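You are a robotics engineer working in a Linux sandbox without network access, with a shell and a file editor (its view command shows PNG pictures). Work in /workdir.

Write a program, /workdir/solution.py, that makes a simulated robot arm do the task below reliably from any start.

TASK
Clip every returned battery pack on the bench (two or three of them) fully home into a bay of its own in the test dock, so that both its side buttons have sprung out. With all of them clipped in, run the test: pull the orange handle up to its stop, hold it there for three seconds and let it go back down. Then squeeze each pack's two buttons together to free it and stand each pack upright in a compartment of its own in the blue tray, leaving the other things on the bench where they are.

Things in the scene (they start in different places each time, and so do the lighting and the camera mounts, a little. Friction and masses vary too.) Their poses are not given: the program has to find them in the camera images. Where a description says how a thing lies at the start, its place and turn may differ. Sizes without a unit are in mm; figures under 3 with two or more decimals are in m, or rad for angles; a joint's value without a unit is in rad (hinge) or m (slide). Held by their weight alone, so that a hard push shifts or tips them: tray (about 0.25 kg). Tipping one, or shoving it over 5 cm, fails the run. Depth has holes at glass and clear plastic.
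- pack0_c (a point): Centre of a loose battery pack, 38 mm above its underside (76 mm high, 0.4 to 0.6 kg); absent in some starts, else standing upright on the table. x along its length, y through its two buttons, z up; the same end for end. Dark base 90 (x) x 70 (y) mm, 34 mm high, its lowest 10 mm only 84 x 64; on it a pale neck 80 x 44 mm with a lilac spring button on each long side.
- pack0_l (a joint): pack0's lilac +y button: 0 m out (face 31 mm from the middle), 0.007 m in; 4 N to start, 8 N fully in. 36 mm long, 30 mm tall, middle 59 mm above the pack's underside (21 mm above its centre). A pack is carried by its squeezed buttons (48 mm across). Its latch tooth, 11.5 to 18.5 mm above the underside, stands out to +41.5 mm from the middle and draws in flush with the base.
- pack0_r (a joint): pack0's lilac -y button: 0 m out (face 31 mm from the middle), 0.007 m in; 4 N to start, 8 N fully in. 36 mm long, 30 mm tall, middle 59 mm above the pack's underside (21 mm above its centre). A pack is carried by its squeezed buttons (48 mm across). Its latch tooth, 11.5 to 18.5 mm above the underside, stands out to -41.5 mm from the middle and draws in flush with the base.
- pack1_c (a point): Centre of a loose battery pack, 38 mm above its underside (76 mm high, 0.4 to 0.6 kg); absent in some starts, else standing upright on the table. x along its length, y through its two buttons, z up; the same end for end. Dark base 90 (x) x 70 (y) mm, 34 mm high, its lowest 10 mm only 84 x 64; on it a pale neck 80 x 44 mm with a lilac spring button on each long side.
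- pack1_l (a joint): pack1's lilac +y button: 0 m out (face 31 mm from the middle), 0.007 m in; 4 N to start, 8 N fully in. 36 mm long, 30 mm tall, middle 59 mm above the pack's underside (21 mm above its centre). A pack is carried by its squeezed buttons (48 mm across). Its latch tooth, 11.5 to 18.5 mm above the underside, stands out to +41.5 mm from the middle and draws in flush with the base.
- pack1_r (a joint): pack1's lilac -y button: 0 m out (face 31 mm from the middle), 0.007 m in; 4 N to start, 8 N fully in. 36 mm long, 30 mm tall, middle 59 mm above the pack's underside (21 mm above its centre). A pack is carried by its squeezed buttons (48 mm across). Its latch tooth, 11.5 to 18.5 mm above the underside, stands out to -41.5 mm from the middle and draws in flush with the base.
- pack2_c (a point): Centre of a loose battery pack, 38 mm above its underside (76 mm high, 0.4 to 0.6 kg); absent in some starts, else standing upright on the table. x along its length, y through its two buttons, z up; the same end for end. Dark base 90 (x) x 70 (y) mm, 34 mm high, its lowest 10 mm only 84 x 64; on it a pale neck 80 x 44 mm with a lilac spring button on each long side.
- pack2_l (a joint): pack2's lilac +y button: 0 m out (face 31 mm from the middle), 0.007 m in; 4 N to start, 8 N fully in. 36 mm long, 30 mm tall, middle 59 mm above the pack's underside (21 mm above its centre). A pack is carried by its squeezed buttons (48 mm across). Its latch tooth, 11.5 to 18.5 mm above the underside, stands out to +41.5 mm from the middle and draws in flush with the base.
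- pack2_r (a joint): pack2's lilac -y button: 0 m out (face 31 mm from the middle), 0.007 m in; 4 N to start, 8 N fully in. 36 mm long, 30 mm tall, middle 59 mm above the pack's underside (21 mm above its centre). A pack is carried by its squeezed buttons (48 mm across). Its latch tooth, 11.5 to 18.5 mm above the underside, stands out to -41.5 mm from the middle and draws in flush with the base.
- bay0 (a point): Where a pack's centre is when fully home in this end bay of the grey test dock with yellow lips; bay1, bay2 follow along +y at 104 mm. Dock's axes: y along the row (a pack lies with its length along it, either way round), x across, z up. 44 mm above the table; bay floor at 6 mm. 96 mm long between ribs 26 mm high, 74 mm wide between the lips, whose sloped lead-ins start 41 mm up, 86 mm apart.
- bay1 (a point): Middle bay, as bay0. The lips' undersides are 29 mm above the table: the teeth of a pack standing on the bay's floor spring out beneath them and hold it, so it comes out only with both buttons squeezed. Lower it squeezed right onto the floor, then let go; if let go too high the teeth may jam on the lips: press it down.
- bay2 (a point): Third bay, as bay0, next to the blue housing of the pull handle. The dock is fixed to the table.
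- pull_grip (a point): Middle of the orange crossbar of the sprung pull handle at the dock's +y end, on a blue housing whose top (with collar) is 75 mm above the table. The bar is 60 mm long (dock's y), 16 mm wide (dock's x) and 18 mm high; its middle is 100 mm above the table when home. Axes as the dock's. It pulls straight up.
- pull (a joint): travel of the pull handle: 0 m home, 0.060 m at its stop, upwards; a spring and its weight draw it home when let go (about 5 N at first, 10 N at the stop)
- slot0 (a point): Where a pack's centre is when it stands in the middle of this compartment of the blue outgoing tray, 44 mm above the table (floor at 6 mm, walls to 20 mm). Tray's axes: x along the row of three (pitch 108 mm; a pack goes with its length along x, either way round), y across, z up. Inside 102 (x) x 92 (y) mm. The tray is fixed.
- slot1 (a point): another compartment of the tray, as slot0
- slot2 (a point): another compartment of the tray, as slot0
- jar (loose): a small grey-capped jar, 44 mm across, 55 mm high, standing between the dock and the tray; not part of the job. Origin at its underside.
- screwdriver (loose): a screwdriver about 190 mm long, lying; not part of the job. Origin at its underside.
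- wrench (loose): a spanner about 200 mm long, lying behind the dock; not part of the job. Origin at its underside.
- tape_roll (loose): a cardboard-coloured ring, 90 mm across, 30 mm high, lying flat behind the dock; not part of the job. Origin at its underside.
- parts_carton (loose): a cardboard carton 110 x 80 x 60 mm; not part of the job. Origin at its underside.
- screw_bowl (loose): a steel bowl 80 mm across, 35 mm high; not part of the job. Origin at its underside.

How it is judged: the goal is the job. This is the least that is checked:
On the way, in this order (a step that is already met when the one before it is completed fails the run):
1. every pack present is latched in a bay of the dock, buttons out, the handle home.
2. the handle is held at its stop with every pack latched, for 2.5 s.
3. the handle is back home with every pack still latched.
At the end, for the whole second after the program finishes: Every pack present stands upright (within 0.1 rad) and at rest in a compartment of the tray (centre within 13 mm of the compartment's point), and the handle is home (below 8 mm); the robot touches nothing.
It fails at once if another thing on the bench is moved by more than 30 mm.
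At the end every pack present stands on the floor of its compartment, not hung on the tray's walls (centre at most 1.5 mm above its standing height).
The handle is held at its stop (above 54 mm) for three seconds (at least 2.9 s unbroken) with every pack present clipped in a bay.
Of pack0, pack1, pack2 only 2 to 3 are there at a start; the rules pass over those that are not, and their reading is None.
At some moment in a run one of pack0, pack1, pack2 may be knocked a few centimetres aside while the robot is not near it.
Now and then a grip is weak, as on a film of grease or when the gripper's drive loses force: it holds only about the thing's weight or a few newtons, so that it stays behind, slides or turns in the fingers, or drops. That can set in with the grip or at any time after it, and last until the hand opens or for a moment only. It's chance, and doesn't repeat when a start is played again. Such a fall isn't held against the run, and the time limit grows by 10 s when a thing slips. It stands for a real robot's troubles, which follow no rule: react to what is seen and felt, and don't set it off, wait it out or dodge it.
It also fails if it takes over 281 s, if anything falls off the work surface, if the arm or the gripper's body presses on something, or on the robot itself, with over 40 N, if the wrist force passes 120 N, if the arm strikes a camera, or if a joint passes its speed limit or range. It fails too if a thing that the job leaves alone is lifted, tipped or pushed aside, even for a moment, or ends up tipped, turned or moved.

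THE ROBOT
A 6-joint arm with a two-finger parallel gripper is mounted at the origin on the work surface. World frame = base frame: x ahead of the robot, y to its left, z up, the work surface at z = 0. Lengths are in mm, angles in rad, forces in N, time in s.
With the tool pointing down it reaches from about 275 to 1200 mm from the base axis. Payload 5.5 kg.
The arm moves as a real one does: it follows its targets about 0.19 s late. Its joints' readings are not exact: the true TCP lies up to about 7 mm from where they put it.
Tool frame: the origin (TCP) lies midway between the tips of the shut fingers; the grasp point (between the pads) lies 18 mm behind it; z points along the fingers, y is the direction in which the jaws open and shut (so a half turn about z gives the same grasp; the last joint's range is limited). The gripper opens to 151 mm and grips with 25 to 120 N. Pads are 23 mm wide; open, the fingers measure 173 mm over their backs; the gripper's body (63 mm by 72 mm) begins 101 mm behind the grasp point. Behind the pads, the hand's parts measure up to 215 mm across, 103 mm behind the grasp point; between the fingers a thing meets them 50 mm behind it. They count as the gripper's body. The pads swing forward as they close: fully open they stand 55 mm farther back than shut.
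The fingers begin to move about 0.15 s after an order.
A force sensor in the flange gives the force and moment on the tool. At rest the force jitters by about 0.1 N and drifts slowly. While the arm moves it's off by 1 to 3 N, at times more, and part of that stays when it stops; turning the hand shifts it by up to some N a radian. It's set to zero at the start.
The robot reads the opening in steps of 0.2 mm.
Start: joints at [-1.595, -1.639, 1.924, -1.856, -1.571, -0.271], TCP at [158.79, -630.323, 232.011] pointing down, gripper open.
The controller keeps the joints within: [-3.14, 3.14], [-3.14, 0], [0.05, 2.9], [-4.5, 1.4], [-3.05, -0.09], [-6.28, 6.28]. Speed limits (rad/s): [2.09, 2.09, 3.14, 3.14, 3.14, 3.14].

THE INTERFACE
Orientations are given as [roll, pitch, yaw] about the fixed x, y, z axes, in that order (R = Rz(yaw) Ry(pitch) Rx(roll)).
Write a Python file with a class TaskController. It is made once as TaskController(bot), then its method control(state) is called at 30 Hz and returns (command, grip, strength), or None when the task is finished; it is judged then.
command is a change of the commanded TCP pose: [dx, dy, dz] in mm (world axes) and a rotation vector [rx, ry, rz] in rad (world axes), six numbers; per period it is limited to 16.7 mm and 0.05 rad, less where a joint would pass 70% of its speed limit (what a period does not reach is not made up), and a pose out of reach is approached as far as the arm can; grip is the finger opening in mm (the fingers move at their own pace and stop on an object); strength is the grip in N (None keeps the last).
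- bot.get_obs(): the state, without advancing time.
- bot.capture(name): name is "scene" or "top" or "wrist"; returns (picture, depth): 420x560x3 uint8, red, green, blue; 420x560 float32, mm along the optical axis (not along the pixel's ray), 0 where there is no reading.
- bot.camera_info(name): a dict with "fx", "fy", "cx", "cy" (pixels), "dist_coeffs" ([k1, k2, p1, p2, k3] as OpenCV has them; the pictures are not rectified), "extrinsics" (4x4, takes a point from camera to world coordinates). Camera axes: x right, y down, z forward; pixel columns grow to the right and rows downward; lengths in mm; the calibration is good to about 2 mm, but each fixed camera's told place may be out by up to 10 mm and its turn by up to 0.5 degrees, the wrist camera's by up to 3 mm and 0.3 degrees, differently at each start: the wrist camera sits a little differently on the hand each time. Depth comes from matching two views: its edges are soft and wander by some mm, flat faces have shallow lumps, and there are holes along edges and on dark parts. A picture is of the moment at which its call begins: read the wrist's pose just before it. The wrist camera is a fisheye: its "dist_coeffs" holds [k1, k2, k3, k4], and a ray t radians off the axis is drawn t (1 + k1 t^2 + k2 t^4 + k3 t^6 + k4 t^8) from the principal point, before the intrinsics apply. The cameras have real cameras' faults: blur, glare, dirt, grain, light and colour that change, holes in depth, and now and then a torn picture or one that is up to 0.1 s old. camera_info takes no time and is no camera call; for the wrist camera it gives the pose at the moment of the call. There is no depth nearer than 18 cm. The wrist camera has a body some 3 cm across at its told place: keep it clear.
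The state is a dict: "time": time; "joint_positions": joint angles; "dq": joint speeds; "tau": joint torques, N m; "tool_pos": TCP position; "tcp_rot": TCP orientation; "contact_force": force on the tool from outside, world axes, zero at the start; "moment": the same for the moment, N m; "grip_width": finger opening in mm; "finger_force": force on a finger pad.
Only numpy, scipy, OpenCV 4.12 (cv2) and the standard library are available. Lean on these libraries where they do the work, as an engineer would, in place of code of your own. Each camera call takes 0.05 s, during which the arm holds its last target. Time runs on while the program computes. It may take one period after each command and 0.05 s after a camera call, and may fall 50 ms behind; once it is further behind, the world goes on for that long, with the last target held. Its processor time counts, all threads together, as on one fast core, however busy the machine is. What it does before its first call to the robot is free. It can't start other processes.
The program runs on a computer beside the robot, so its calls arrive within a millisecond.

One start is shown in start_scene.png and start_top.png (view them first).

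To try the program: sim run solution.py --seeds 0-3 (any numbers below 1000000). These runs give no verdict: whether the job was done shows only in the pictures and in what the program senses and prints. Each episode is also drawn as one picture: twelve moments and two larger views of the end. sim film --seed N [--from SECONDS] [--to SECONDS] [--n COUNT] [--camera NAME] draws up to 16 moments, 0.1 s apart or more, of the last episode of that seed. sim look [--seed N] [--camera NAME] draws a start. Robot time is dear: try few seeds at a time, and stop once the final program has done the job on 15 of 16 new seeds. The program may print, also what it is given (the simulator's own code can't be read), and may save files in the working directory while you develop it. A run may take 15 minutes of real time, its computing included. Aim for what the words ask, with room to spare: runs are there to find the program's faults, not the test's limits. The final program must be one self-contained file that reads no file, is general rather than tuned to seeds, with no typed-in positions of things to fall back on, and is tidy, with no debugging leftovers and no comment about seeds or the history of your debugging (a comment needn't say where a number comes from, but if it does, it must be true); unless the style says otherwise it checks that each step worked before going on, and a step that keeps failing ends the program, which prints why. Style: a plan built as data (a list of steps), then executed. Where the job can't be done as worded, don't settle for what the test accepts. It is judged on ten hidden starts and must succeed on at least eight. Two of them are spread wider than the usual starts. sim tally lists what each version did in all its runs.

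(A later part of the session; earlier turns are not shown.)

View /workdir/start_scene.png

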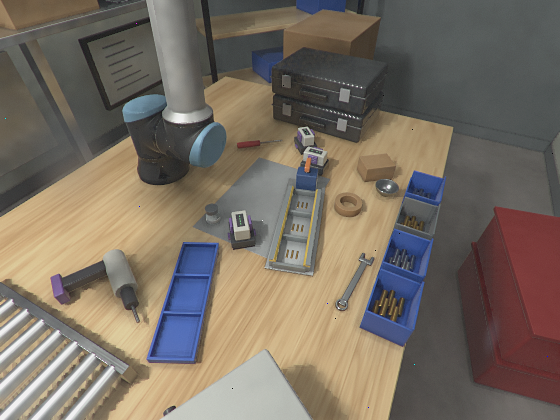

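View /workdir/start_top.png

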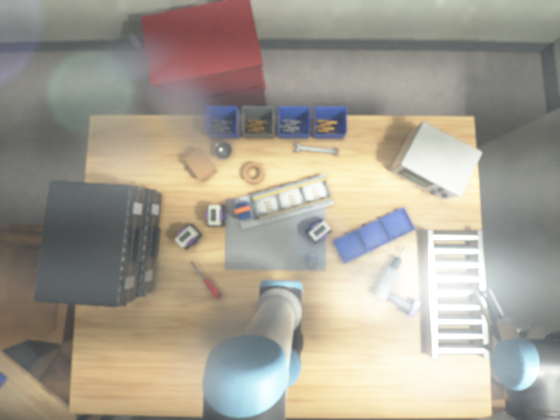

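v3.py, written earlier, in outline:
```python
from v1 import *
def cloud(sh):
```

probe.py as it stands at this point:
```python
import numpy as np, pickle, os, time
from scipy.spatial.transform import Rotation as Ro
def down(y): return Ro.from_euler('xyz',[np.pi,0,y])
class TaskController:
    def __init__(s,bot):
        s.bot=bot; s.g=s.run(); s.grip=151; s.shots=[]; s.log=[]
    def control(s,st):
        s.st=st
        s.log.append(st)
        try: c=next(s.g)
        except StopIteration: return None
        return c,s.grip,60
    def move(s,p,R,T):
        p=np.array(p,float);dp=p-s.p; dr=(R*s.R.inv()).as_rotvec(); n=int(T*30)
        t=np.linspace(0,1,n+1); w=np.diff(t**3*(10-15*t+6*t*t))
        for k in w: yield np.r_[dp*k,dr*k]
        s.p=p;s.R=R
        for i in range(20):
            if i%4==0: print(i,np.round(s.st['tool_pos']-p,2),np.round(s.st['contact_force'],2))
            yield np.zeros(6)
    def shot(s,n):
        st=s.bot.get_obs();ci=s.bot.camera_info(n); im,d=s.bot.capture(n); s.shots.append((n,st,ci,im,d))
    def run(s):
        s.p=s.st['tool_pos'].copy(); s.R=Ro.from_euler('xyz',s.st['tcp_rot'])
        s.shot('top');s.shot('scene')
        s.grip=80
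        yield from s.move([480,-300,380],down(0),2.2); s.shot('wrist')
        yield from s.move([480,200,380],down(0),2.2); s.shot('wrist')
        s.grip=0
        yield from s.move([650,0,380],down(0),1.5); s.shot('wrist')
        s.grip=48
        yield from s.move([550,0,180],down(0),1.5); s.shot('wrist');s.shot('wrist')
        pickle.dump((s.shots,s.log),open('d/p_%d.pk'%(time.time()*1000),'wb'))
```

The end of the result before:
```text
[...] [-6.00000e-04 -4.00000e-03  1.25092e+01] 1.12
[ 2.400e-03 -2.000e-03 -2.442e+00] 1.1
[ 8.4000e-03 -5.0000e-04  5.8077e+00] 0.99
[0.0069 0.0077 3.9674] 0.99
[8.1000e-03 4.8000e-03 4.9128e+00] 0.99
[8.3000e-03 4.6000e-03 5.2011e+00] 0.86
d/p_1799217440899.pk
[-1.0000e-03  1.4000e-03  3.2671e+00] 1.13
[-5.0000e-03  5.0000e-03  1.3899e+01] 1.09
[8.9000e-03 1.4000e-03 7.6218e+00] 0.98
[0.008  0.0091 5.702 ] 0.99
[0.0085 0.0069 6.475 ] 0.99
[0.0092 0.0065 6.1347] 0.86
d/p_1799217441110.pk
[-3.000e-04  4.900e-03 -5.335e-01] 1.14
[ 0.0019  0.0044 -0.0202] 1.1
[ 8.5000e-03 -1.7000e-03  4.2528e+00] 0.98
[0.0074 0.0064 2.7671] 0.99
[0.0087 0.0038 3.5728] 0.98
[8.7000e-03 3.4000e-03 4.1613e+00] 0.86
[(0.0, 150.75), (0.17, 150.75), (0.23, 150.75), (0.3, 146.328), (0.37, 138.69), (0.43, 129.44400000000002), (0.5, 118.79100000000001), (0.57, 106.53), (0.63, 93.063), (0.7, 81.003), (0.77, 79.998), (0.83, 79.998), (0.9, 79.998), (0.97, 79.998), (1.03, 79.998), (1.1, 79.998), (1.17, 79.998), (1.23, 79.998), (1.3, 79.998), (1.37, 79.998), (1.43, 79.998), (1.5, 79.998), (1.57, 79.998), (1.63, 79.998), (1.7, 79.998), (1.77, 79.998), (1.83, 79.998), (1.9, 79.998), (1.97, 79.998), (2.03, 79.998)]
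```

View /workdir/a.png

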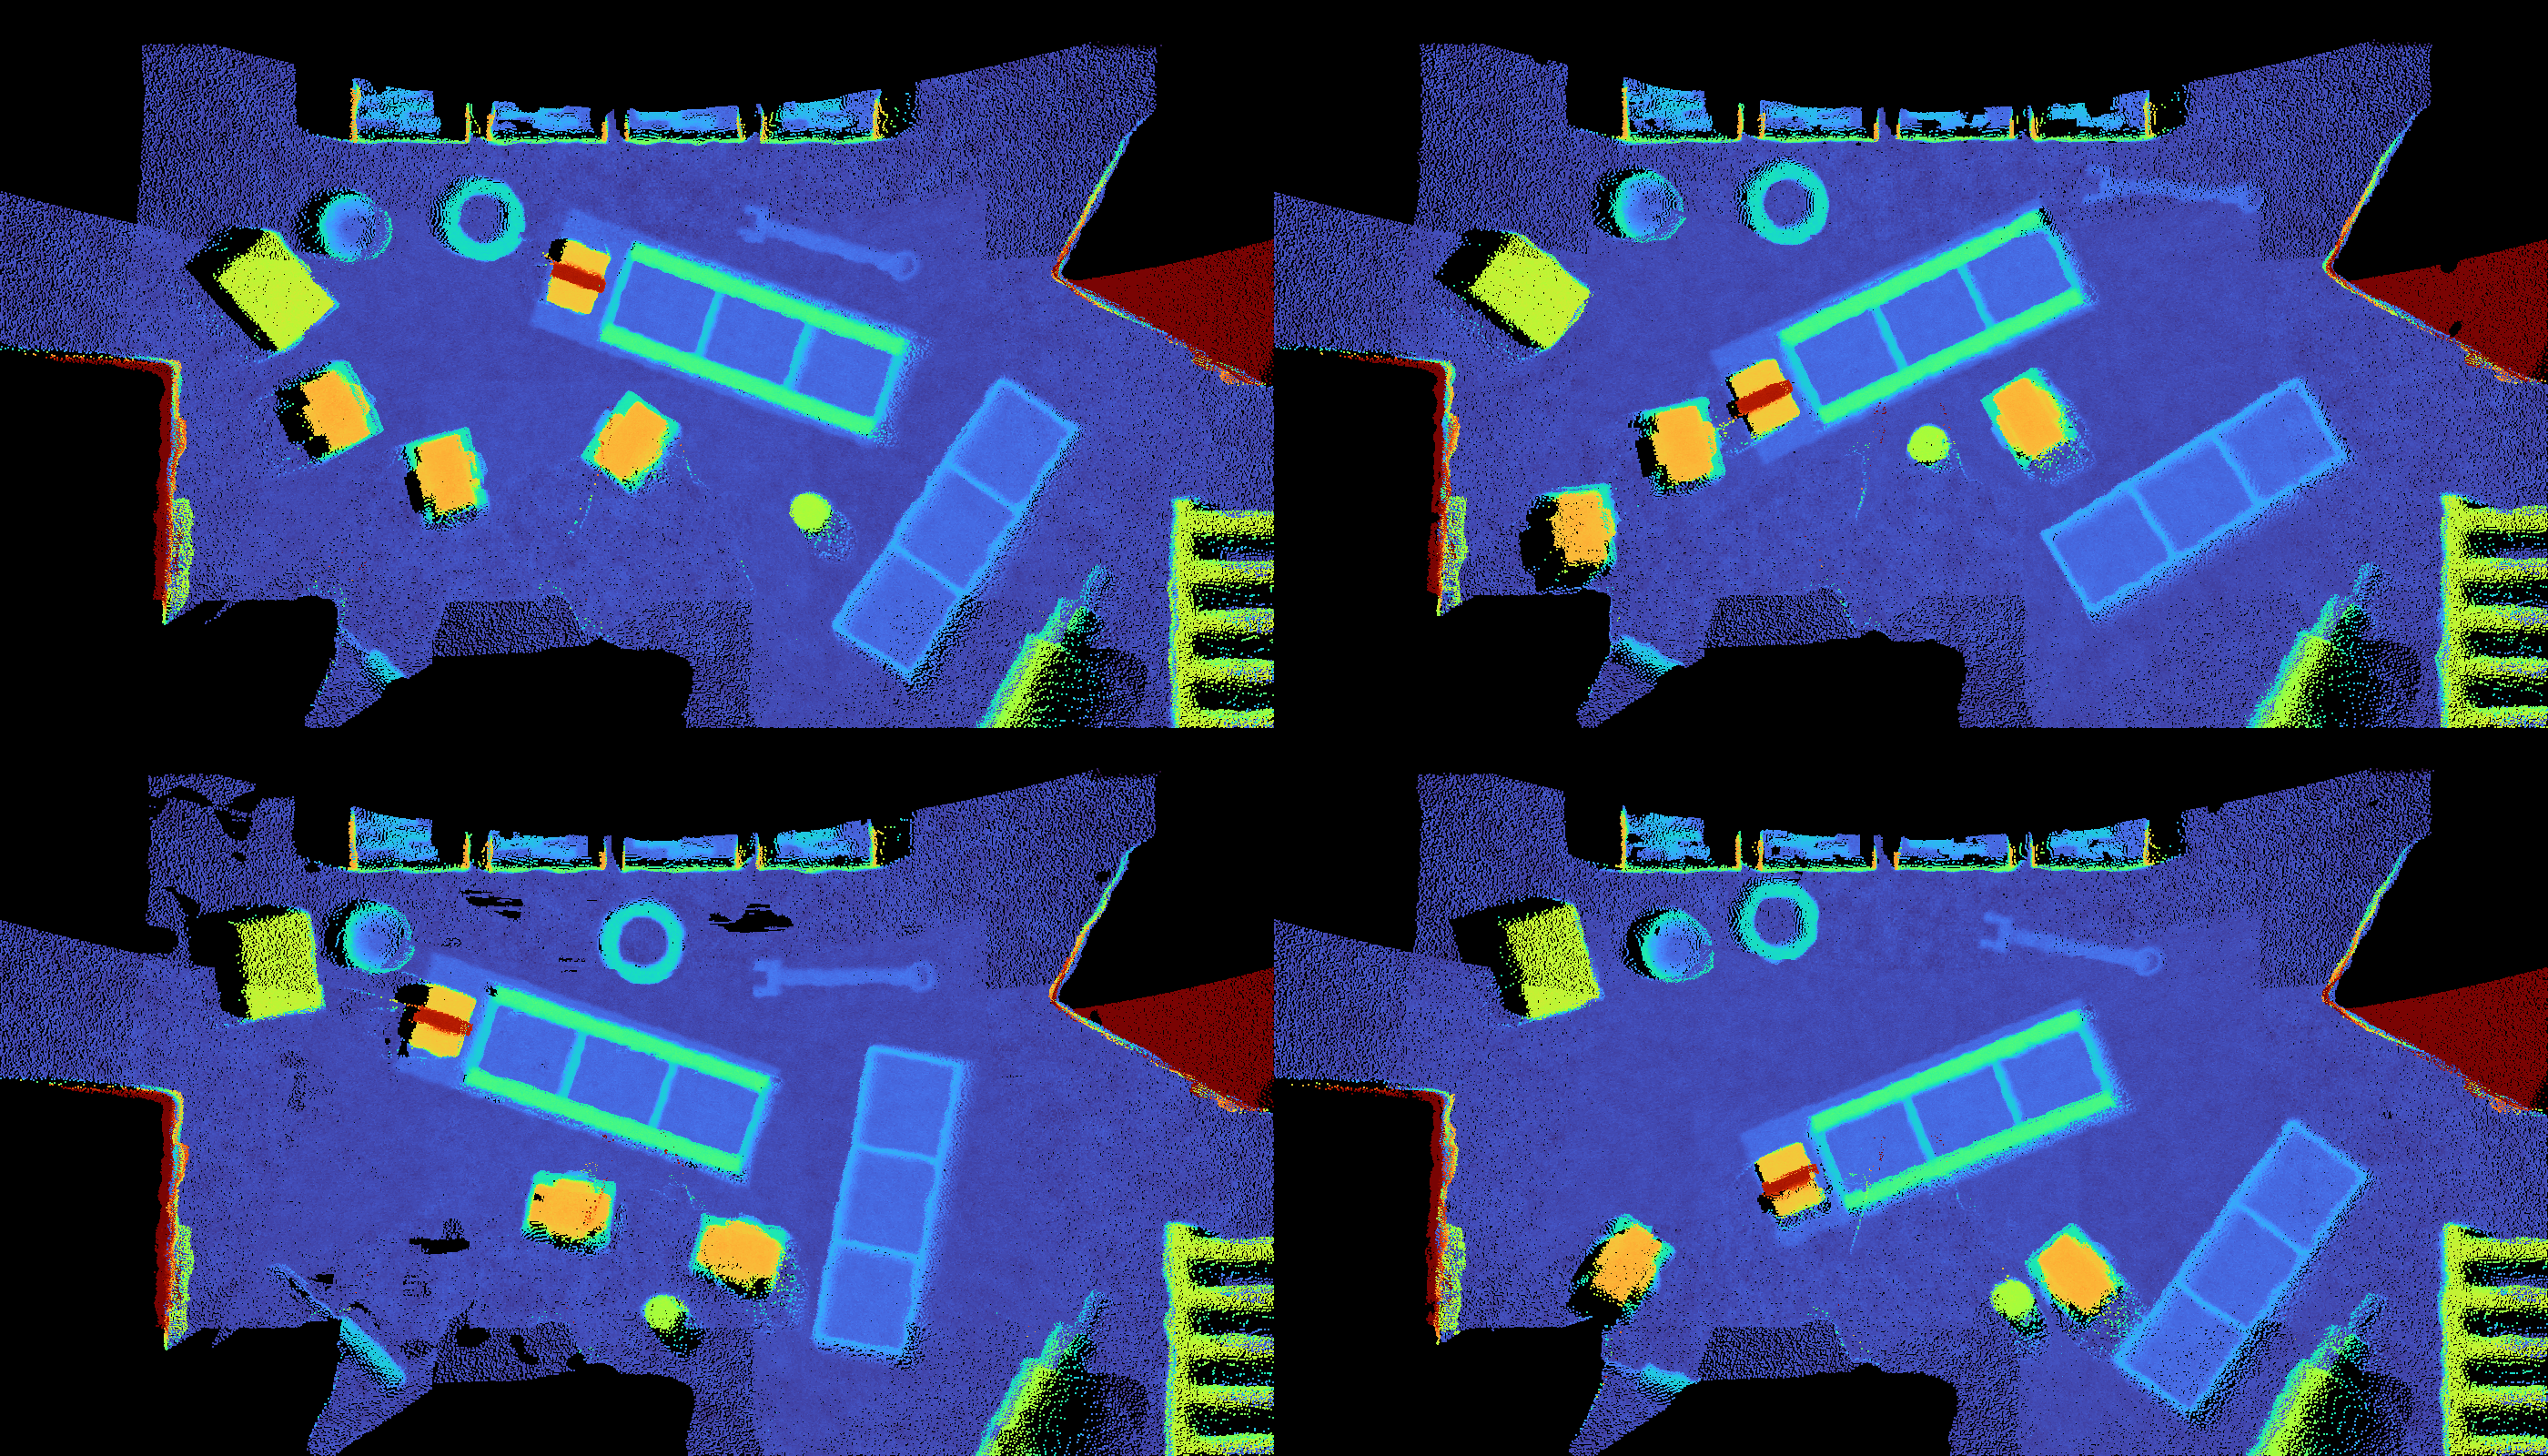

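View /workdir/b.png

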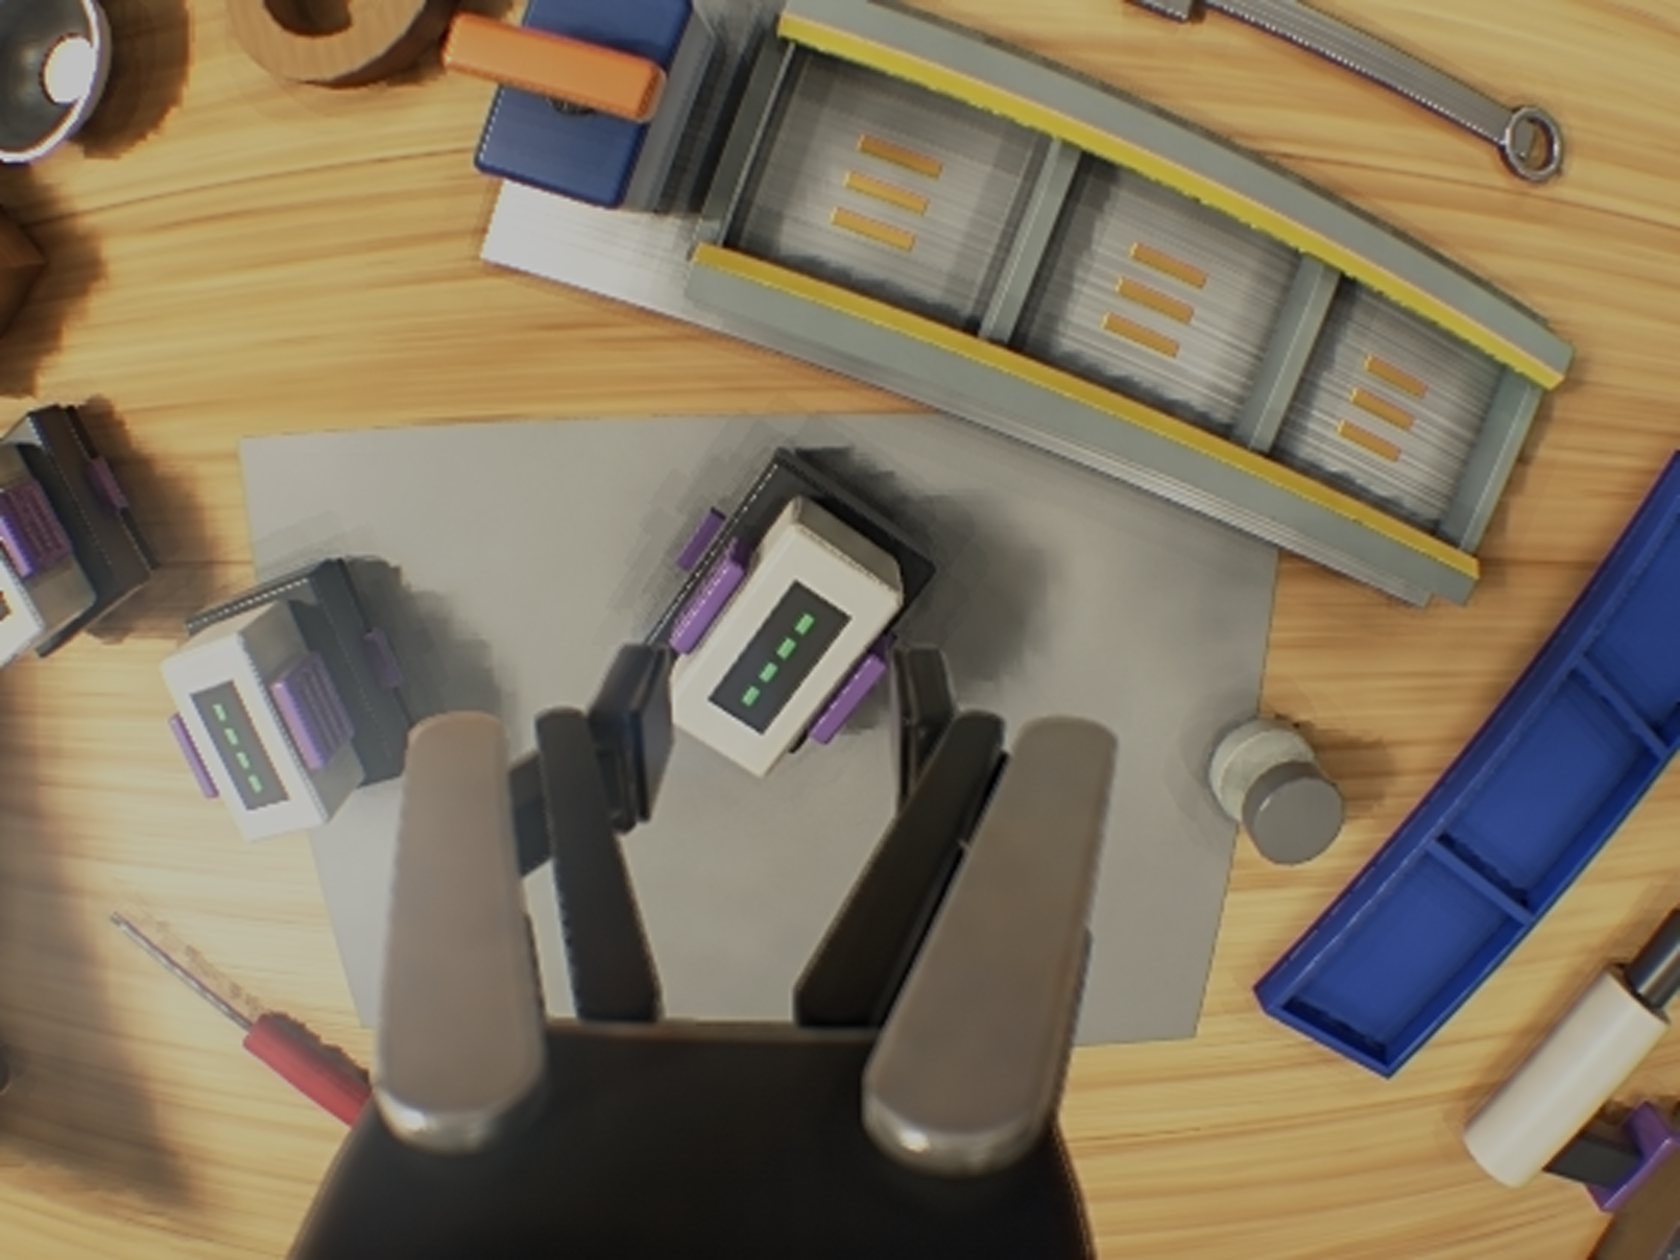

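```bash
cd /workdir; cat > v4.py <<'E'
from v3 import *
import time
from scipy import ndimage
X0,Y0,C=150,-700,4
def hmap(P):
    i=((P[:,0]-X0)/C).astype(int);j=((P[:,1]-Y0)/C).astype(int);m=(P[:,0]>X0)&(i<200)&(P[:,1]>Y0)&(j<350)&(P[:,2]>-15)
    H=np.full((200,350),-np.inf,np.float32);np.maximum.at(H,(i[m],j[m]),P[m,2]);H[np.isinf(H)]=np.nan;return H
def B(x0,x1,y,z0,z1,yc=0): return (x0,x1,yc-y,yc+y,z0,z1)
PACK=[B(-55,55,45,-1,0),B(-45,45,35,0,34),B(-40,40,22,0,76),B(-18,18,31,44,76)]
DOCK=[B(-165,235,62,0,6)]+[B(x-4,x+4,45,0,26) for x in(-156,-52,52,156)]+[B(-160,160,9,0,41,s*48) for s in(-1,1)]+[B(175,225,35,0,70),B(170,230,8,91,109)]
TRAY=[B(-175,175,62,-1,0),B(-165,165,52,0,6)]+[B(x-3,x+3,52,0,18) for x in(-162,-54,54,162)]+[B(-165,165,3,0,18,s*49) for s in(-1,1)]
def match(H,model,angles):
    b=np.array(model,float);r=int(np.hypot(abs(b[:,:2]).max(),abs(b[:,2:4]).max())/C)+1
    g=np.arange(-r,r+1)*C;gx,gy=np.meshgrid(g,g,indexing='ij')
    levels=np.unique(b[:,5]); A=[np.nan_to_num(np.exp(-.5*((H-l)/(3+.04*l))**2),nan=.25).astype(np.float32) for l in levels]
    best=np.zeros(H.shape,np.float32);ang=best.copy()
    for a in angles:
        x=gx*np.cos(a)+gy*np.sin(a);y=gy*np.cos(a)-gx*np.sin(a);T=np.full(x.shape,-9.)
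        for q in b: 
            m=(x>=q[0])&(x<=q[1])&(y>=q[2])&(y<=q[3]);T[m]=np.maximum(T[m],q[5])
        s=sum(cv2.filter2D(Ai,-1,((T==l)/(T==l).sum()).astype(np.float32),borderType=cv2.BORDER_CONSTANT) for l,Ai in zip(levels,A))/len(levels)
        ang[s>best]=a;best=np.maximum(best,s)
    out=[]
    for k in range(5):
        i,j=np.unravel_index(best.argmax(),best.shape);out.append((X0+(i+.5)*C,Y0+(j+.5)*C,ang[i,j],best[i,j]));cv2.circle(best,(int(j),int(i)),16,0,-1)
    return np.array(out)
if __name__=='__main__':
  np.set_printoptions(suppress=True,precision=2)
  ims=[]
  for f in sorted(glob.glob('d/p_*')):
    S,log=pickle.load(open(f,'rb'));print(f)
    Ps=[level(cloud(s)[0]) for s in S[2:6]]
    H=hmap(np.vstack([p[p[:,2]<250] for p in Ps[:3]]))
    for n,m,a in(('pack',PACK,np.arange(0,180,6)),('dock',DOCK,np.arange(0,360,3)),('tray',TRAY,np.arange(0,180,3))):
        t=time.time();r=match(H,m,np.radians(a));print(n,time.time()-t);print(r[:5 if n=='pack' else 2])
        if n=='dock':
            x,y,a,_=r[0];P=np.vstack(Ps[2:4]);P=P[P[:,2]<130];q=P[:,:2]-[x,y];u=q@[np.cos(a),np.sin(a)];v=q@[-np.sin(a),np.cos(a)]
            im=np.zeros((520,1800,3),np.uint8)
            m=(abs(v)<6)&(abs(u)<290);im[np.clip(500-P[m,2]*3,0,519).astype(int),(900+u[m]*3).astype(int)]=255
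            m=(abs(u)<40)&(abs(v)<90);im[np.clip(250-P[m,2]*3,0,519).astype(int),(300+v[m]*3).astype(int)]=(0,255,0)
            m=(abs(u-200)<15)&(abs(v)<90);im[np.clip(360-P[m,2]*3,0,519).astype(int),(900+v[m]*3).astype(int)]=(0,255,255)
            im[:,::30]|=40;im[20::30]|=40
            ims.append(im)
  cv2.imwrite('a.png',np.vstack(ims[:3]))
E
python3 v4.py | grep -v '^\[[ -]*[0-9].*\] [01]\.'
```

View /workdir/a.png

```text
d/p_1799217440765.pk
pack 0.2486264705657959
[[552.   330.     0.52   0.55]
 [484.   202.     0.31   0.54]
 [520.     6.     2.51   0.51]
 [800.   590.     1.36   0.37]
 [240.   -22.     3.04   0.35]]
dock 1.7432820796966553
[[ 624.   -126.      1.2     0.74]
 [ 776.    246.      4.29    0.43]]
tray 0.48453593254089355
[[ 424.   -346.      2.57    0.62]
 [ 332.   -286.      2.57    0.57]]
d/p_1799217440853.pk
pack 0.24689102172851562
[[ 420.    362.      0.1     0.6 ]
 [ 516.    246.      0.21    0.56]
 [ 540.   -122.      0.52    0.52]
 [ 796.    586.      1.36    0.36]
 [ 248.    -22.      3.04    0.35]]
dock 1.7547640800476074
[[648.   -22.     1.99   0.75]
 [608.    74.     2.04   0.43]]
tray 0.4920318126678467
[[ 460.   -310.      2.15    0.62]
 [ 516.   -398.      2.15    0.57]]
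d/p_1799217440899.pk
pack 0.24574518203735352
[[ 428.   -110.      1.36    0.56]
 [ 476.     78.      1.47    0.53]
 [ 244.    -22.      3.04    0.35]
 [ 804.    574.      2.93    0.34]
 [ 776.    286.      0.1     0.33]]
dock 1.811455488204956
[[616.    22.     1.26   0.78]
 [560.    54.     0.94   0.44]]
tray 0.49892330169677734
[[ 484.   -270.      2.93    0.61]
 [ 588.   -290.      2.93    0.57]]
d/p_1799217441110.pk
pack 0.26686882972717285
[[ 412.    310.      2.51    0.55]
 [ 408.   -178.      0.73    0.53]
 [ 800.    590.      1.36    0.36]
 [ 244.    -10.      3.04    0.35]
 [ 884.    342.      0.1     0.33]]
dock 1.8667140007019043
[[576.   -54.     1.94   0.75]
 [412.   310.     5.18   0.42]]
tray 0.47690629959106445
[[ 408.   -358.      2.51    0.6 ]
 [ 496.   -422.      2.51    0.55]]
```

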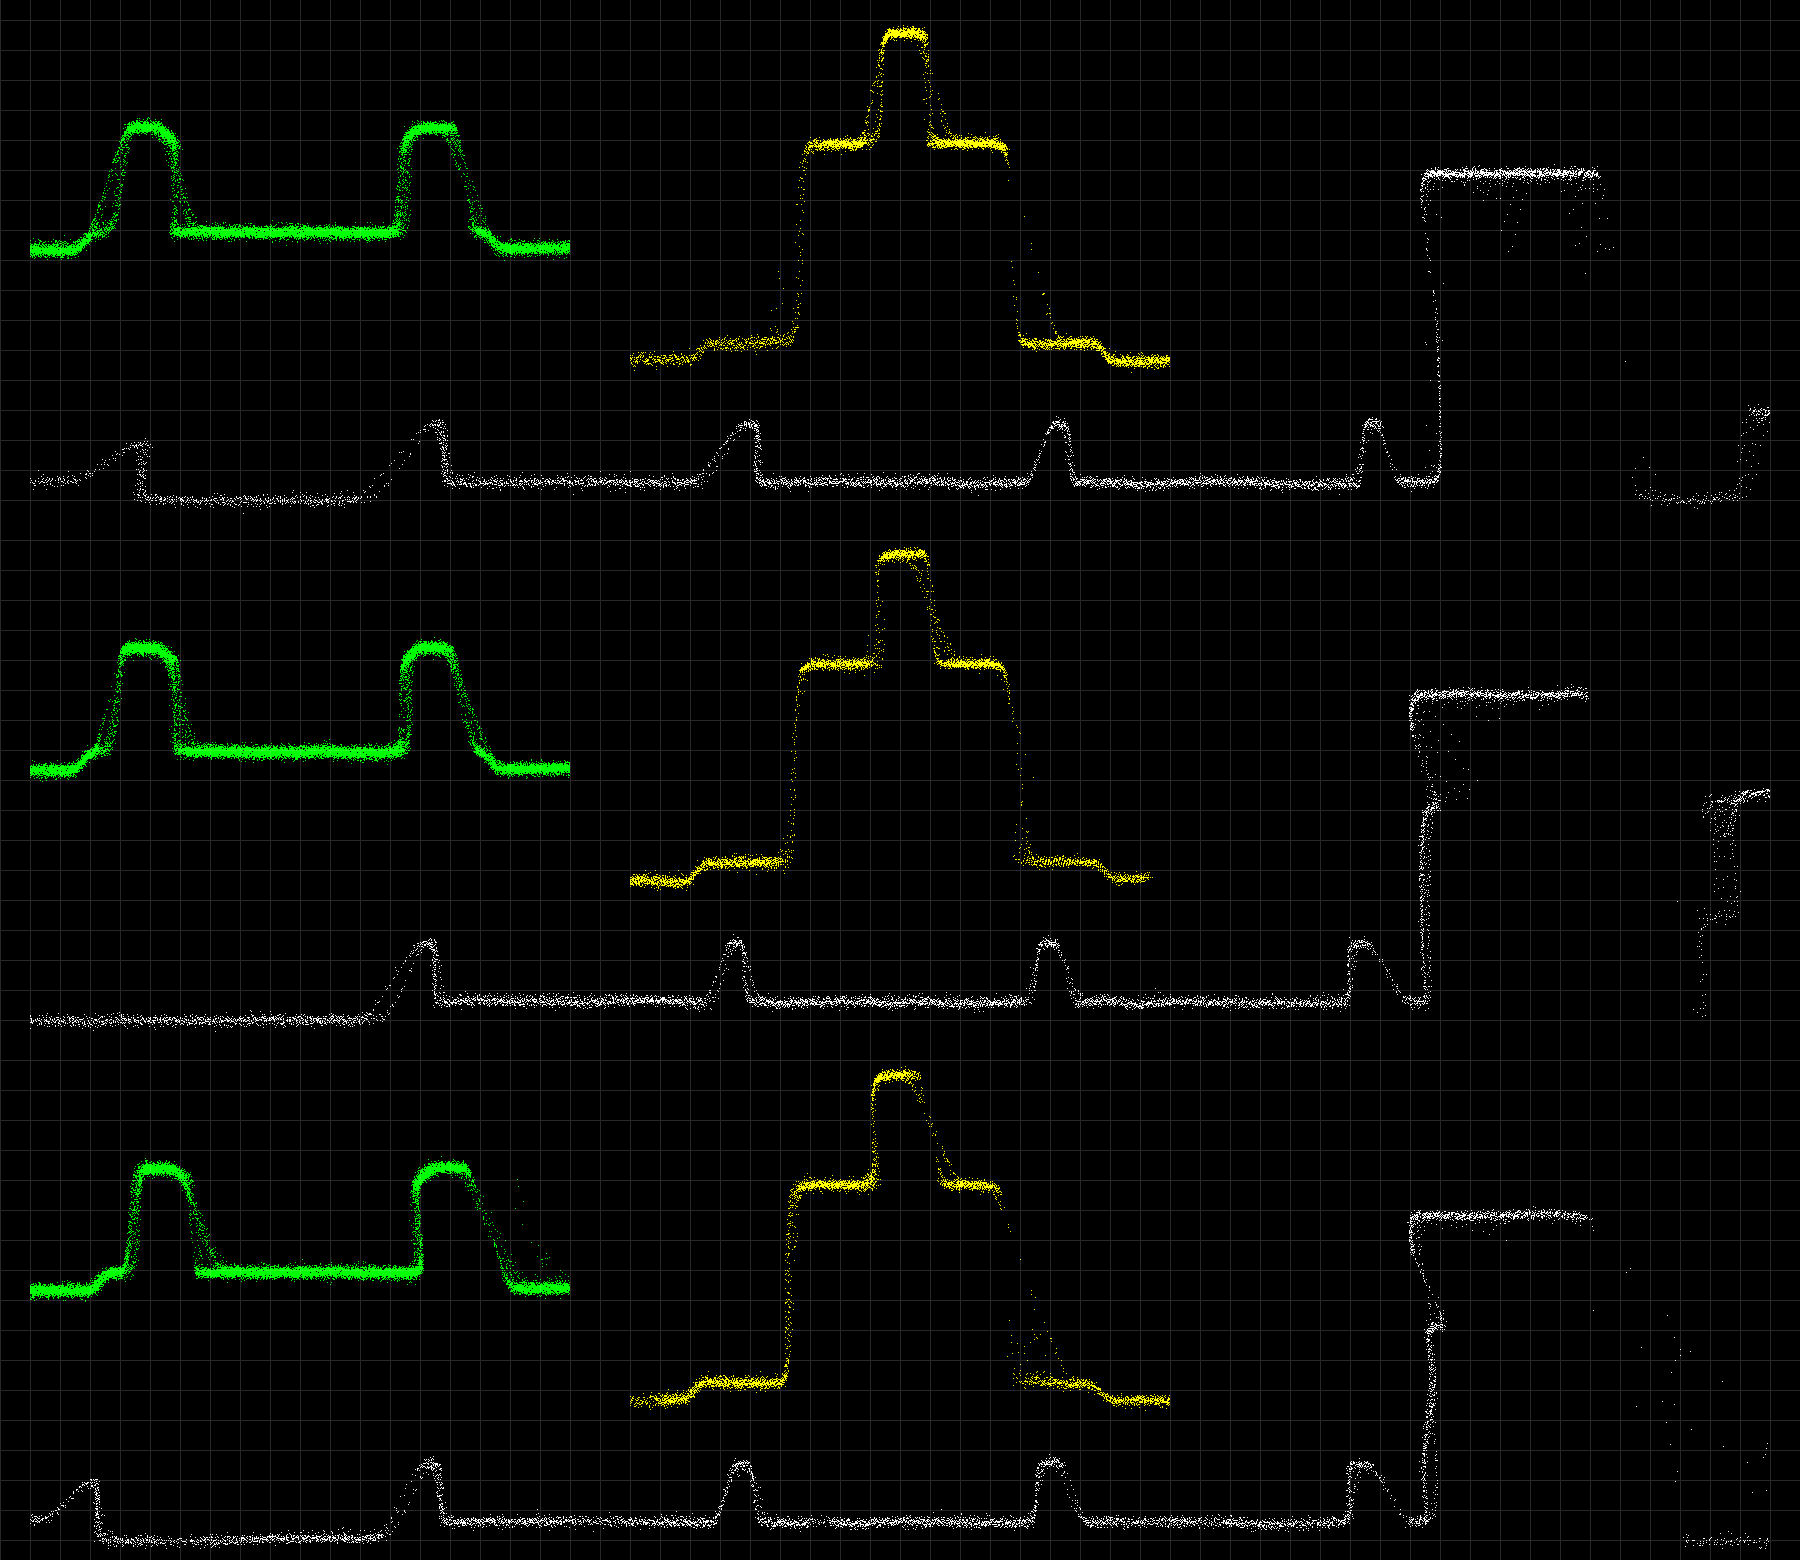

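```bash
cd /workdir; mkdir -p d1; mv d/* d1/; cat > per.py <<'E'
import cv2, numpy as np
from scipy.spatial.transform import Rotation
def pose(x=0,y=0,z=0,yaw=0):
    T=np.eye(4);T[:3,:3]=Rotation.from_euler('z',yaw).as_matrix();T[:3,3]=x,y,z;return T
def twist(v):
    T=np.eye(4);T[:3,:3]=Rotation.from_rotvec(v[3:]).as_matrix();T[:3,3]=v[:3];return T
def apply(T,p): return p@T[:3,:3].T+T[:3,3]
def yaw_of(T): return np.arctan2(T[1,0],T[0,0])
inv=np.linalg.inv
def box(x,y,z,at=(0,0)): return [[at[0]-x/2,at[1]-y/2,z[0]],[at[0]+x/2,at[1]+y/2,z[1]]]
PACK=np.array([box(90,70,(0,34)),box(80,44,(34,76)),box(36,62,(44,74)),box(22,83,(11.5,18.5))])
HELD=np.array([box(90,70,(0,34)),box(80,44,(34,76))])
DOCK=np.array([box(410,136,(0,6),(35,0)),box(50,72,(0,72),(201,0)),box(60,16,(91,109),(201,0))]+[box(8,90,(0,26),(x,0)) for x in(-156,-52,52,156)]+[box(320,18,(0,41),(0,y)) for y in(-47,47)])
TRAY=np.array([box(330,104,(0,6))]+[box(6,104,(0,20),(x,0)) for x in(-162,-54,54,162)]+[box(330,6,(0,20),(0,y)) for y in(-49,49)])
def pixel_rays(ci):
    K=np.array([[ci['fx'],0,ci['cx']],[0,ci['fy'],ci['cy']],[0,0,1]])
    p=np.mgrid[:420,:560][::-1].transpose(1,2,0).reshape(-1,1,2).astype(float)
    q=cv2.fisheye.undistortPoints(p,K,np.asarray(ci['dist_coeffs'],float)).reshape(420,560,2)
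    return np.dstack([q,np.ones((420,560))]).astype(np.float32)
class View:
    def __init__(s,rays,cam,tcp,depth,level=True):
        s.rays,s.depth=rays,depth
        P=apply(cam,(rays*depth[...,None])[::4,::4][depth[::4,::4]>0])-[*tcp[:2],0]
        q=P[(abs(P[:,2])<20)&(np.hypot(P[:,0],P[:,1])<350)];A=np.c_[q[:,:2],np.ones(len(q))]
        c=np.array([0,0,np.percentile(q[:,2],35)])
        for t in (5,3,2,2):
            m=abs(q[:,2]-A@c)<t;c=np.linalg.lstsq(A[m],q[m,2],rcond=None)[0]
        s.c=c
        s.cam=pose(*tcp[:2],tcp[2]-c[2])@twist([0,0,0,-c[1],c[0],0])@pose(*-tcp)@cam
        if not level: s.cam=pose(0,0,-c[2])@cam
    def fit(s,model,T,dof=(0,1,2,5),iters=7,step=1,blur=1.5,ret=False):
        lo,hi=model[:,0].min(0),model[:,1].max(0)
        q=apply(inv(T)@s.cam,s.rays[::4,::4].reshape(-1,3))
        o=(inv(T)@s.cam)[:3,3]
        hit=cast(np.array([[lo-12,hi+12]]),o,(q-o).T).reshape(105,140)<1e4
        x,y,w,h=cv2.boundingRect(hit.astype(np.uint8))
        win=np.s_[4*y:4*(y+h):step,4*x:4*(x+w):step]
        rays=s.rays[win];d=s.depth[win];R=np.ascontiguousarray(rays.reshape(-1,3).T)
        near=cv2.resize(hit[y:y+h,x:x+w].astype(np.uint8),d.shape[::-1],interpolation=cv2.INTER_NEAREST)>0
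        table=(-s.cam[2,3]/np.minimum(s.cam[2,:3]@R,-.05)).astype(np.float32)
        def render(T):
            M=(inv(T)@s.cam).astype(np.float32)
            return cv2.GaussianBlur(np.minimum(cast(model,M[:3,3],M[:3,:3]@R),table).reshape(d.shape),(0,0),blur/step)
        ok=near&(d>0)
        unit=np.eye(6)[list(dof)]*([1,1,1]+[2/(hi-lo).max()]*3)
        for it in range(iters):
            e=2. if it<iters-3 else 1.
            m=render(T);gy,gx=np.gradient(m)
            sig=np.hypot(1,np.hypot(gx,gy)*e/step)[ok]
            r=(d-m)[ok]/sig
            J=np.array([(render(T@twist(u*e))-render(T@twist(-u*e)))[ok]/(2*e) for u in unit]).T/sig[:,None]
            w=1/(1+(r/(e*e*1.2))**2)
            dx=np.linalg.solve((J.T*w)@J+np.eye(len(unit)),(J.T*w)@r)
            T=T@twist(dx@unit)
        on=(m<table.reshape(d.shape)-3)[ok]
        if ret: return T,np.where(ok,d-m,0)
        return T,np.mean(abs(r[on])<3)
def cast(boxes,o,D):
    I=1/np.where(D==0,1e-9,D);out=np.full(D.shape[1],1e5,np.float32)
    for lo,hi in (boxes-o).astype(np.float32):
        a=lo[:,None]*I;b=hi[:,None]*I
        t0=np.minimum(a,b).max(0);t1=np.maximum(a,b).min(0)
        out=np.where((t0<t1)&(t0<out),t0,out)
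    return out
E
cat > probe.py <<'E'
import sys;sys.path.insert(0,'/workdir')
import numpy as np, pickle, os, time
from per import *
import v4
Ro=Rotation
def down(y): return Ro.from_euler('xyz',[np.pi,0,y])
def wrap(a,c,per=np.pi): return c+(a-c+per/2)%per-per/2
class TaskController:
    def __init__(s,bot):
        s.bot=bot; s.g=s.run(); s.grip=151; s.shots=[]; s.log=[];s.F=80;s.tag='';s.rays=pixel_rays(bot.camera_info('wrist'))
    def control(s,st):
        s.st=st
        s.log.append(dict(st,tag=s.tag))
        try: c=next(s.g)
        except StopIteration: return None
        return c,s.grip,s.F
    def wait(s,n):
        for i in range(n): yield np.zeros(6)
    def move(s,p,y,T=None,w8=16):
        p=np.array(p,float);dp=p-s.p; dr=np.array([0,0,y-s.y])
        T=T or max(.7,np.linalg.norm(dp)/220,abs(dr[2])/.7);n=int(T*30)
        t=np.linspace(0,1,n+1); w=np.diff(t**3*(10-15*t+6*t*t))
        for k in w: yield np.r_[dp*k,dr*k]
        s.p=p;s.y=y
        yield from s.wait(w8)
    def shot(s,tag,n='wrist'):
        st=s.bot.get_obs();ci=s.bot.camera_info(n); im,d=s.bot.capture(n); s.shots.append((n,st,ci,im,d,tag))
        if n=='wrist': return View(s.rays,ci['extrinsics'],st['tool_pos'],d)
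    def run(s):
        s.p=s.st['tool_pos'].copy(); s.y=s.st['tcp_rot'][2]
        s.grip=80;Ps=[]
        for p in([480,-300,380],[480,200,380],[650,0,380]):
            yield from s.move(p,0); v=s.shot('survey');P=apply(v.cam,(v.rays*v.depth[...,None])[v.depth>0]);Ps.append(P[P[:,2]<250])
        H=v4.hmap(np.vstack(Ps))
        pk=v4.match(H,v4.PACK,np.radians(np.arange(0,180,6)))[0];dk=v4.match(H,v4.DOCK,np.radians(np.arange(0,360,4)))[0];tr=v4.match(H,v4.TRAY,np.radians(np.arange(0,180,4)))[0]
        for nm,o,M in(('tray',tr,TRAY),('dock',dk,DOCK),('pack',pk,PACK)):
          for k,(dy,z,back) in enumerate(((0,150,30),(np.pi,150,30),(np.pi/2,150,30),(0,120,60))):
            if nm=='tray' and k!=2: continue
            y=wrap(o[2],0);y=y-np.sign(y)*dy
            yield from s.move([o[0]-back*np.cos(y),o[1]-back*np.sin(y),z],y)
            for _ in range(3): v=s.shot((nm,o,k))
            t=time.time();T,q=v.fit(M,pose(o[0],o[1],0,o[2]),step=1 if nm=='pack' else 2);print(nm,k,T[:3,3].round(2),round(yaw_of(T),4),q,v.c.round(4),time.time()-t)
        y=wrap(yaw_of(T),y);x0,y0=T[:2,3];tz=v.c[2]
        s.grip=76
        yield from s.move([x0,y0,120],y,w8=2)
        yield from s.move([x0,y0,40+tz],y);s.shot('pre')
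        s.tag='close';s.grip=30;yield from s.wait(30);s.shot('held')
        s.tag='lift';yield from s.move([x0,y0,100+tz],y);s.shot('held')
        s.tag='lower';yield from s.move([x0,y0,44+tz],y)
        f0=s.st['contact_force'][2];s.tag='touch'
        while s.st['contact_force'][2]-f0<12 and s.p[2]>30:
            s.p[2]-=.2;yield np.array([0,0,-.2,0,0,0])
        yield from s.wait(15)
        yield from s.move(s.p+[0,0,1],y,.3)
        s.tag='open'
        for g in (52,56,60,64,76):
            s.grip=g;yield from s.wait(12)
        s.tag='up';yield from s.move([x0,y0,250],y)
        for yy in (0.5,0.5+np.pi/2):
          yield from s.move([690,-390,330],yy)
          for g in (0,48,76,110):
            s.grip=g;yield from s.wait(30);s.shot('hand','scene');s.shot('handw')
        pickle.dump((s.shots,s.log),open('d/p_%d.pk'%(time.time()*1000),'wb'))
E
sim run probe.py --seeds 1,3
```

```text
seed 1: stopped at 66.17 s: the program stopped with an error, or used up its computing time (66.17 s, 2.18 s of it while the program computed)
  peaks (forces smoothed over 0.04 s; joint_speed as a share of its limit): {'wrist_N': 54.16, 'joint_speed': 0.56}
  printed:
    Traceback (most recent call last):
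      File "/workdir/probe.py", line 14, in control
        try: c=next(s.g)
               ~~~~^^^^^
      File "/workdir/probe.py", line 63, in run
        pickle.dump((s.shots,s.log),open('d/p_%d.pk'%(time.time()*1000),'wb'))
        ~~~~~~~~~~~^^^^^^^^^^^^^^^^^^^^^^^^^^^^^^^^^^^^^^^^^^^^^^^^^^^^^^^^^^^
    OSError: [Errno 27] File too large
    tray 2 [ 4.0298e+02 -3.6666e+02 -1.1000e-01] 2.5105 0.9987982213676241 [ 0.0085 -0.0054  4.3335] 0.024029016494750977
    dock 0 [ 5.8411e+02 -5.7370e+01 -1.9000e-01] 1.955 0.9979182930002602 [8.900e-03 3.900e-03 4.564e+00] 0.050174713134765625
    dock 1 [ 5.7828e+02 -6.3610e+01 -3.2000e-01] 1.9556 0.9881656804733728 [9.1000e-03 6.0000e-04 4.8072e+00] 0.047177791595458984
    dock 2 [ 5.7794e+02 -5.7420e+01 -3.0000e-01] 1.9541 0.9813999833928423 [7.5000e-03 2.0000e-03 4.5734e+00] 0.05935525894165039
    dock 3 [ 5.8418e+02 -5.7230e+01 -2.6000e-01] 1.9535 0.9929635276181541 [8.8000e-03 3.8000e-03 4.5286e+00] 0.05754518508911133
    pack 0 [ 3.9834e+02 -1.8347e+02 -2.1000e-01] 0.7511 0.9856519904346603 [ 9.6000e-03 -1.6000e-03  4.0861e+00] 0.02590012550354004
    pack 1 [ 4.0573e+02 -1.8641e+02 -8.0000e-02] 0.7382 0.986578129415089 [1.2800e-02 1.3000e-03 4.1586e+00] 0.025197982788085938
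    pack 2 [ 4.0422e+02 -1.8111e+02 -1.7000e-01] 0.7487 0.9868295994568907 [9.8000e-03 1.0000e-03 4.0955e+00] 0.025673389434814453
    pack 3 [ 3.9885e+02 -1.8307e+02 -1.2000e-01] 0.7378 0.9868329868329868 [ 9.4000e-03 -2.5000e-03  4.0098e+00] 0.031064748764038086
seed 3: stopped at 66.07 s: the program stopped with an error, or used up its computing time (66.07 s, 2.12 s of it while the program computed)
  peaks (forces smoothed over 0.04 s; joint_speed as a share of its limit): {'wrist_N': 80.39, 'joint_speed': 0.59}
  printed:
    Traceback (most recent call last):
      File "/workdir/probe.py", line 14, in control
        try: c=next(s.g)
               ~~~~^^^^^
      File "/workdir/probe.py", line 63, in run
        pickle.dump((s.shots,s.log),open('d/p_%d.pk'%(time.time()*1000),'wb'))
        ~~~~~~~~~~~^^^^^^^^^^^^^^^^^^^^^^^^^^^^^^^^^^^^^^^^^^^^^^^^^^^^^^^^^^^
    OSError: [Errno 27] File too large
    tray 2 [ 4.5382e+02 -3.1291e+02 -2.9000e-01] 2.1246 0.9989202159568087 [ 7.7000e-03 -1.9000e-03  5.6462e+00] 0.025498151779174805
    dock 0 [ 6.5343e+02 -2.4400e+01 -2.3000e-01] 2.0114 0.9969871626932145 [8.5000e-03 5.7000e-03 6.1112e+00] 0.048630714416503906
    dock 1 [ 6.5017e+02 -2.6360e+01 -3.2000e-01] 2.0136 0.9954574951330305 [7.7000e-03 7.0000e-04 6.3311e+00] 0.04746818542480469
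    dock 2 [ 6.5034e+02 -2.3510e+01 -2.5000e-01] 2.0128 0.9789648033126294 [6.8000e-03 3.6000e-03 6.0296e+00] 0.06072258949279785
    dock 3 [ 6.5349e+02 -2.4030e+01 -3.0000e-01] 2.0153 0.9895870311205774 [8.6000e-03 5.9000e-03 6.0872e+00] 0.056844472885131836
    pack 0 [ 4.1752e+02  3.6285e+02 -5.0000e-02] 0.1341 0.9911807292352244 [4.8000e-03 8.0000e-03 5.4363e+00] 0.02708911895751953
    pack 1 [ 4.1821e+02  3.5964e+02 -4.0000e-02] 0.1366 0.9876853813559322 [6.7000e-03 5.5000e-03 5.6762e+00] 0.02553272247314453
    pack 2 [4.1933e+02 3.6224e+02 1.0000e-02] 0.146 0.9835852006253257 [0.0061 0.0098 5.5599] 0.025862455368041992
    pack 3 [ 4.1798e+02  3.6274e+02 -1.1000e-01] 0.1244 0.9714223146830177 [0.0055 0.0082 5.3095] 0.03182077407836914
seed 1 drawn, picture: /workdir/pics/film_10_1.png
seed 3 drawn, picture: /workdir/pics/film_10_3.png
2 run
```

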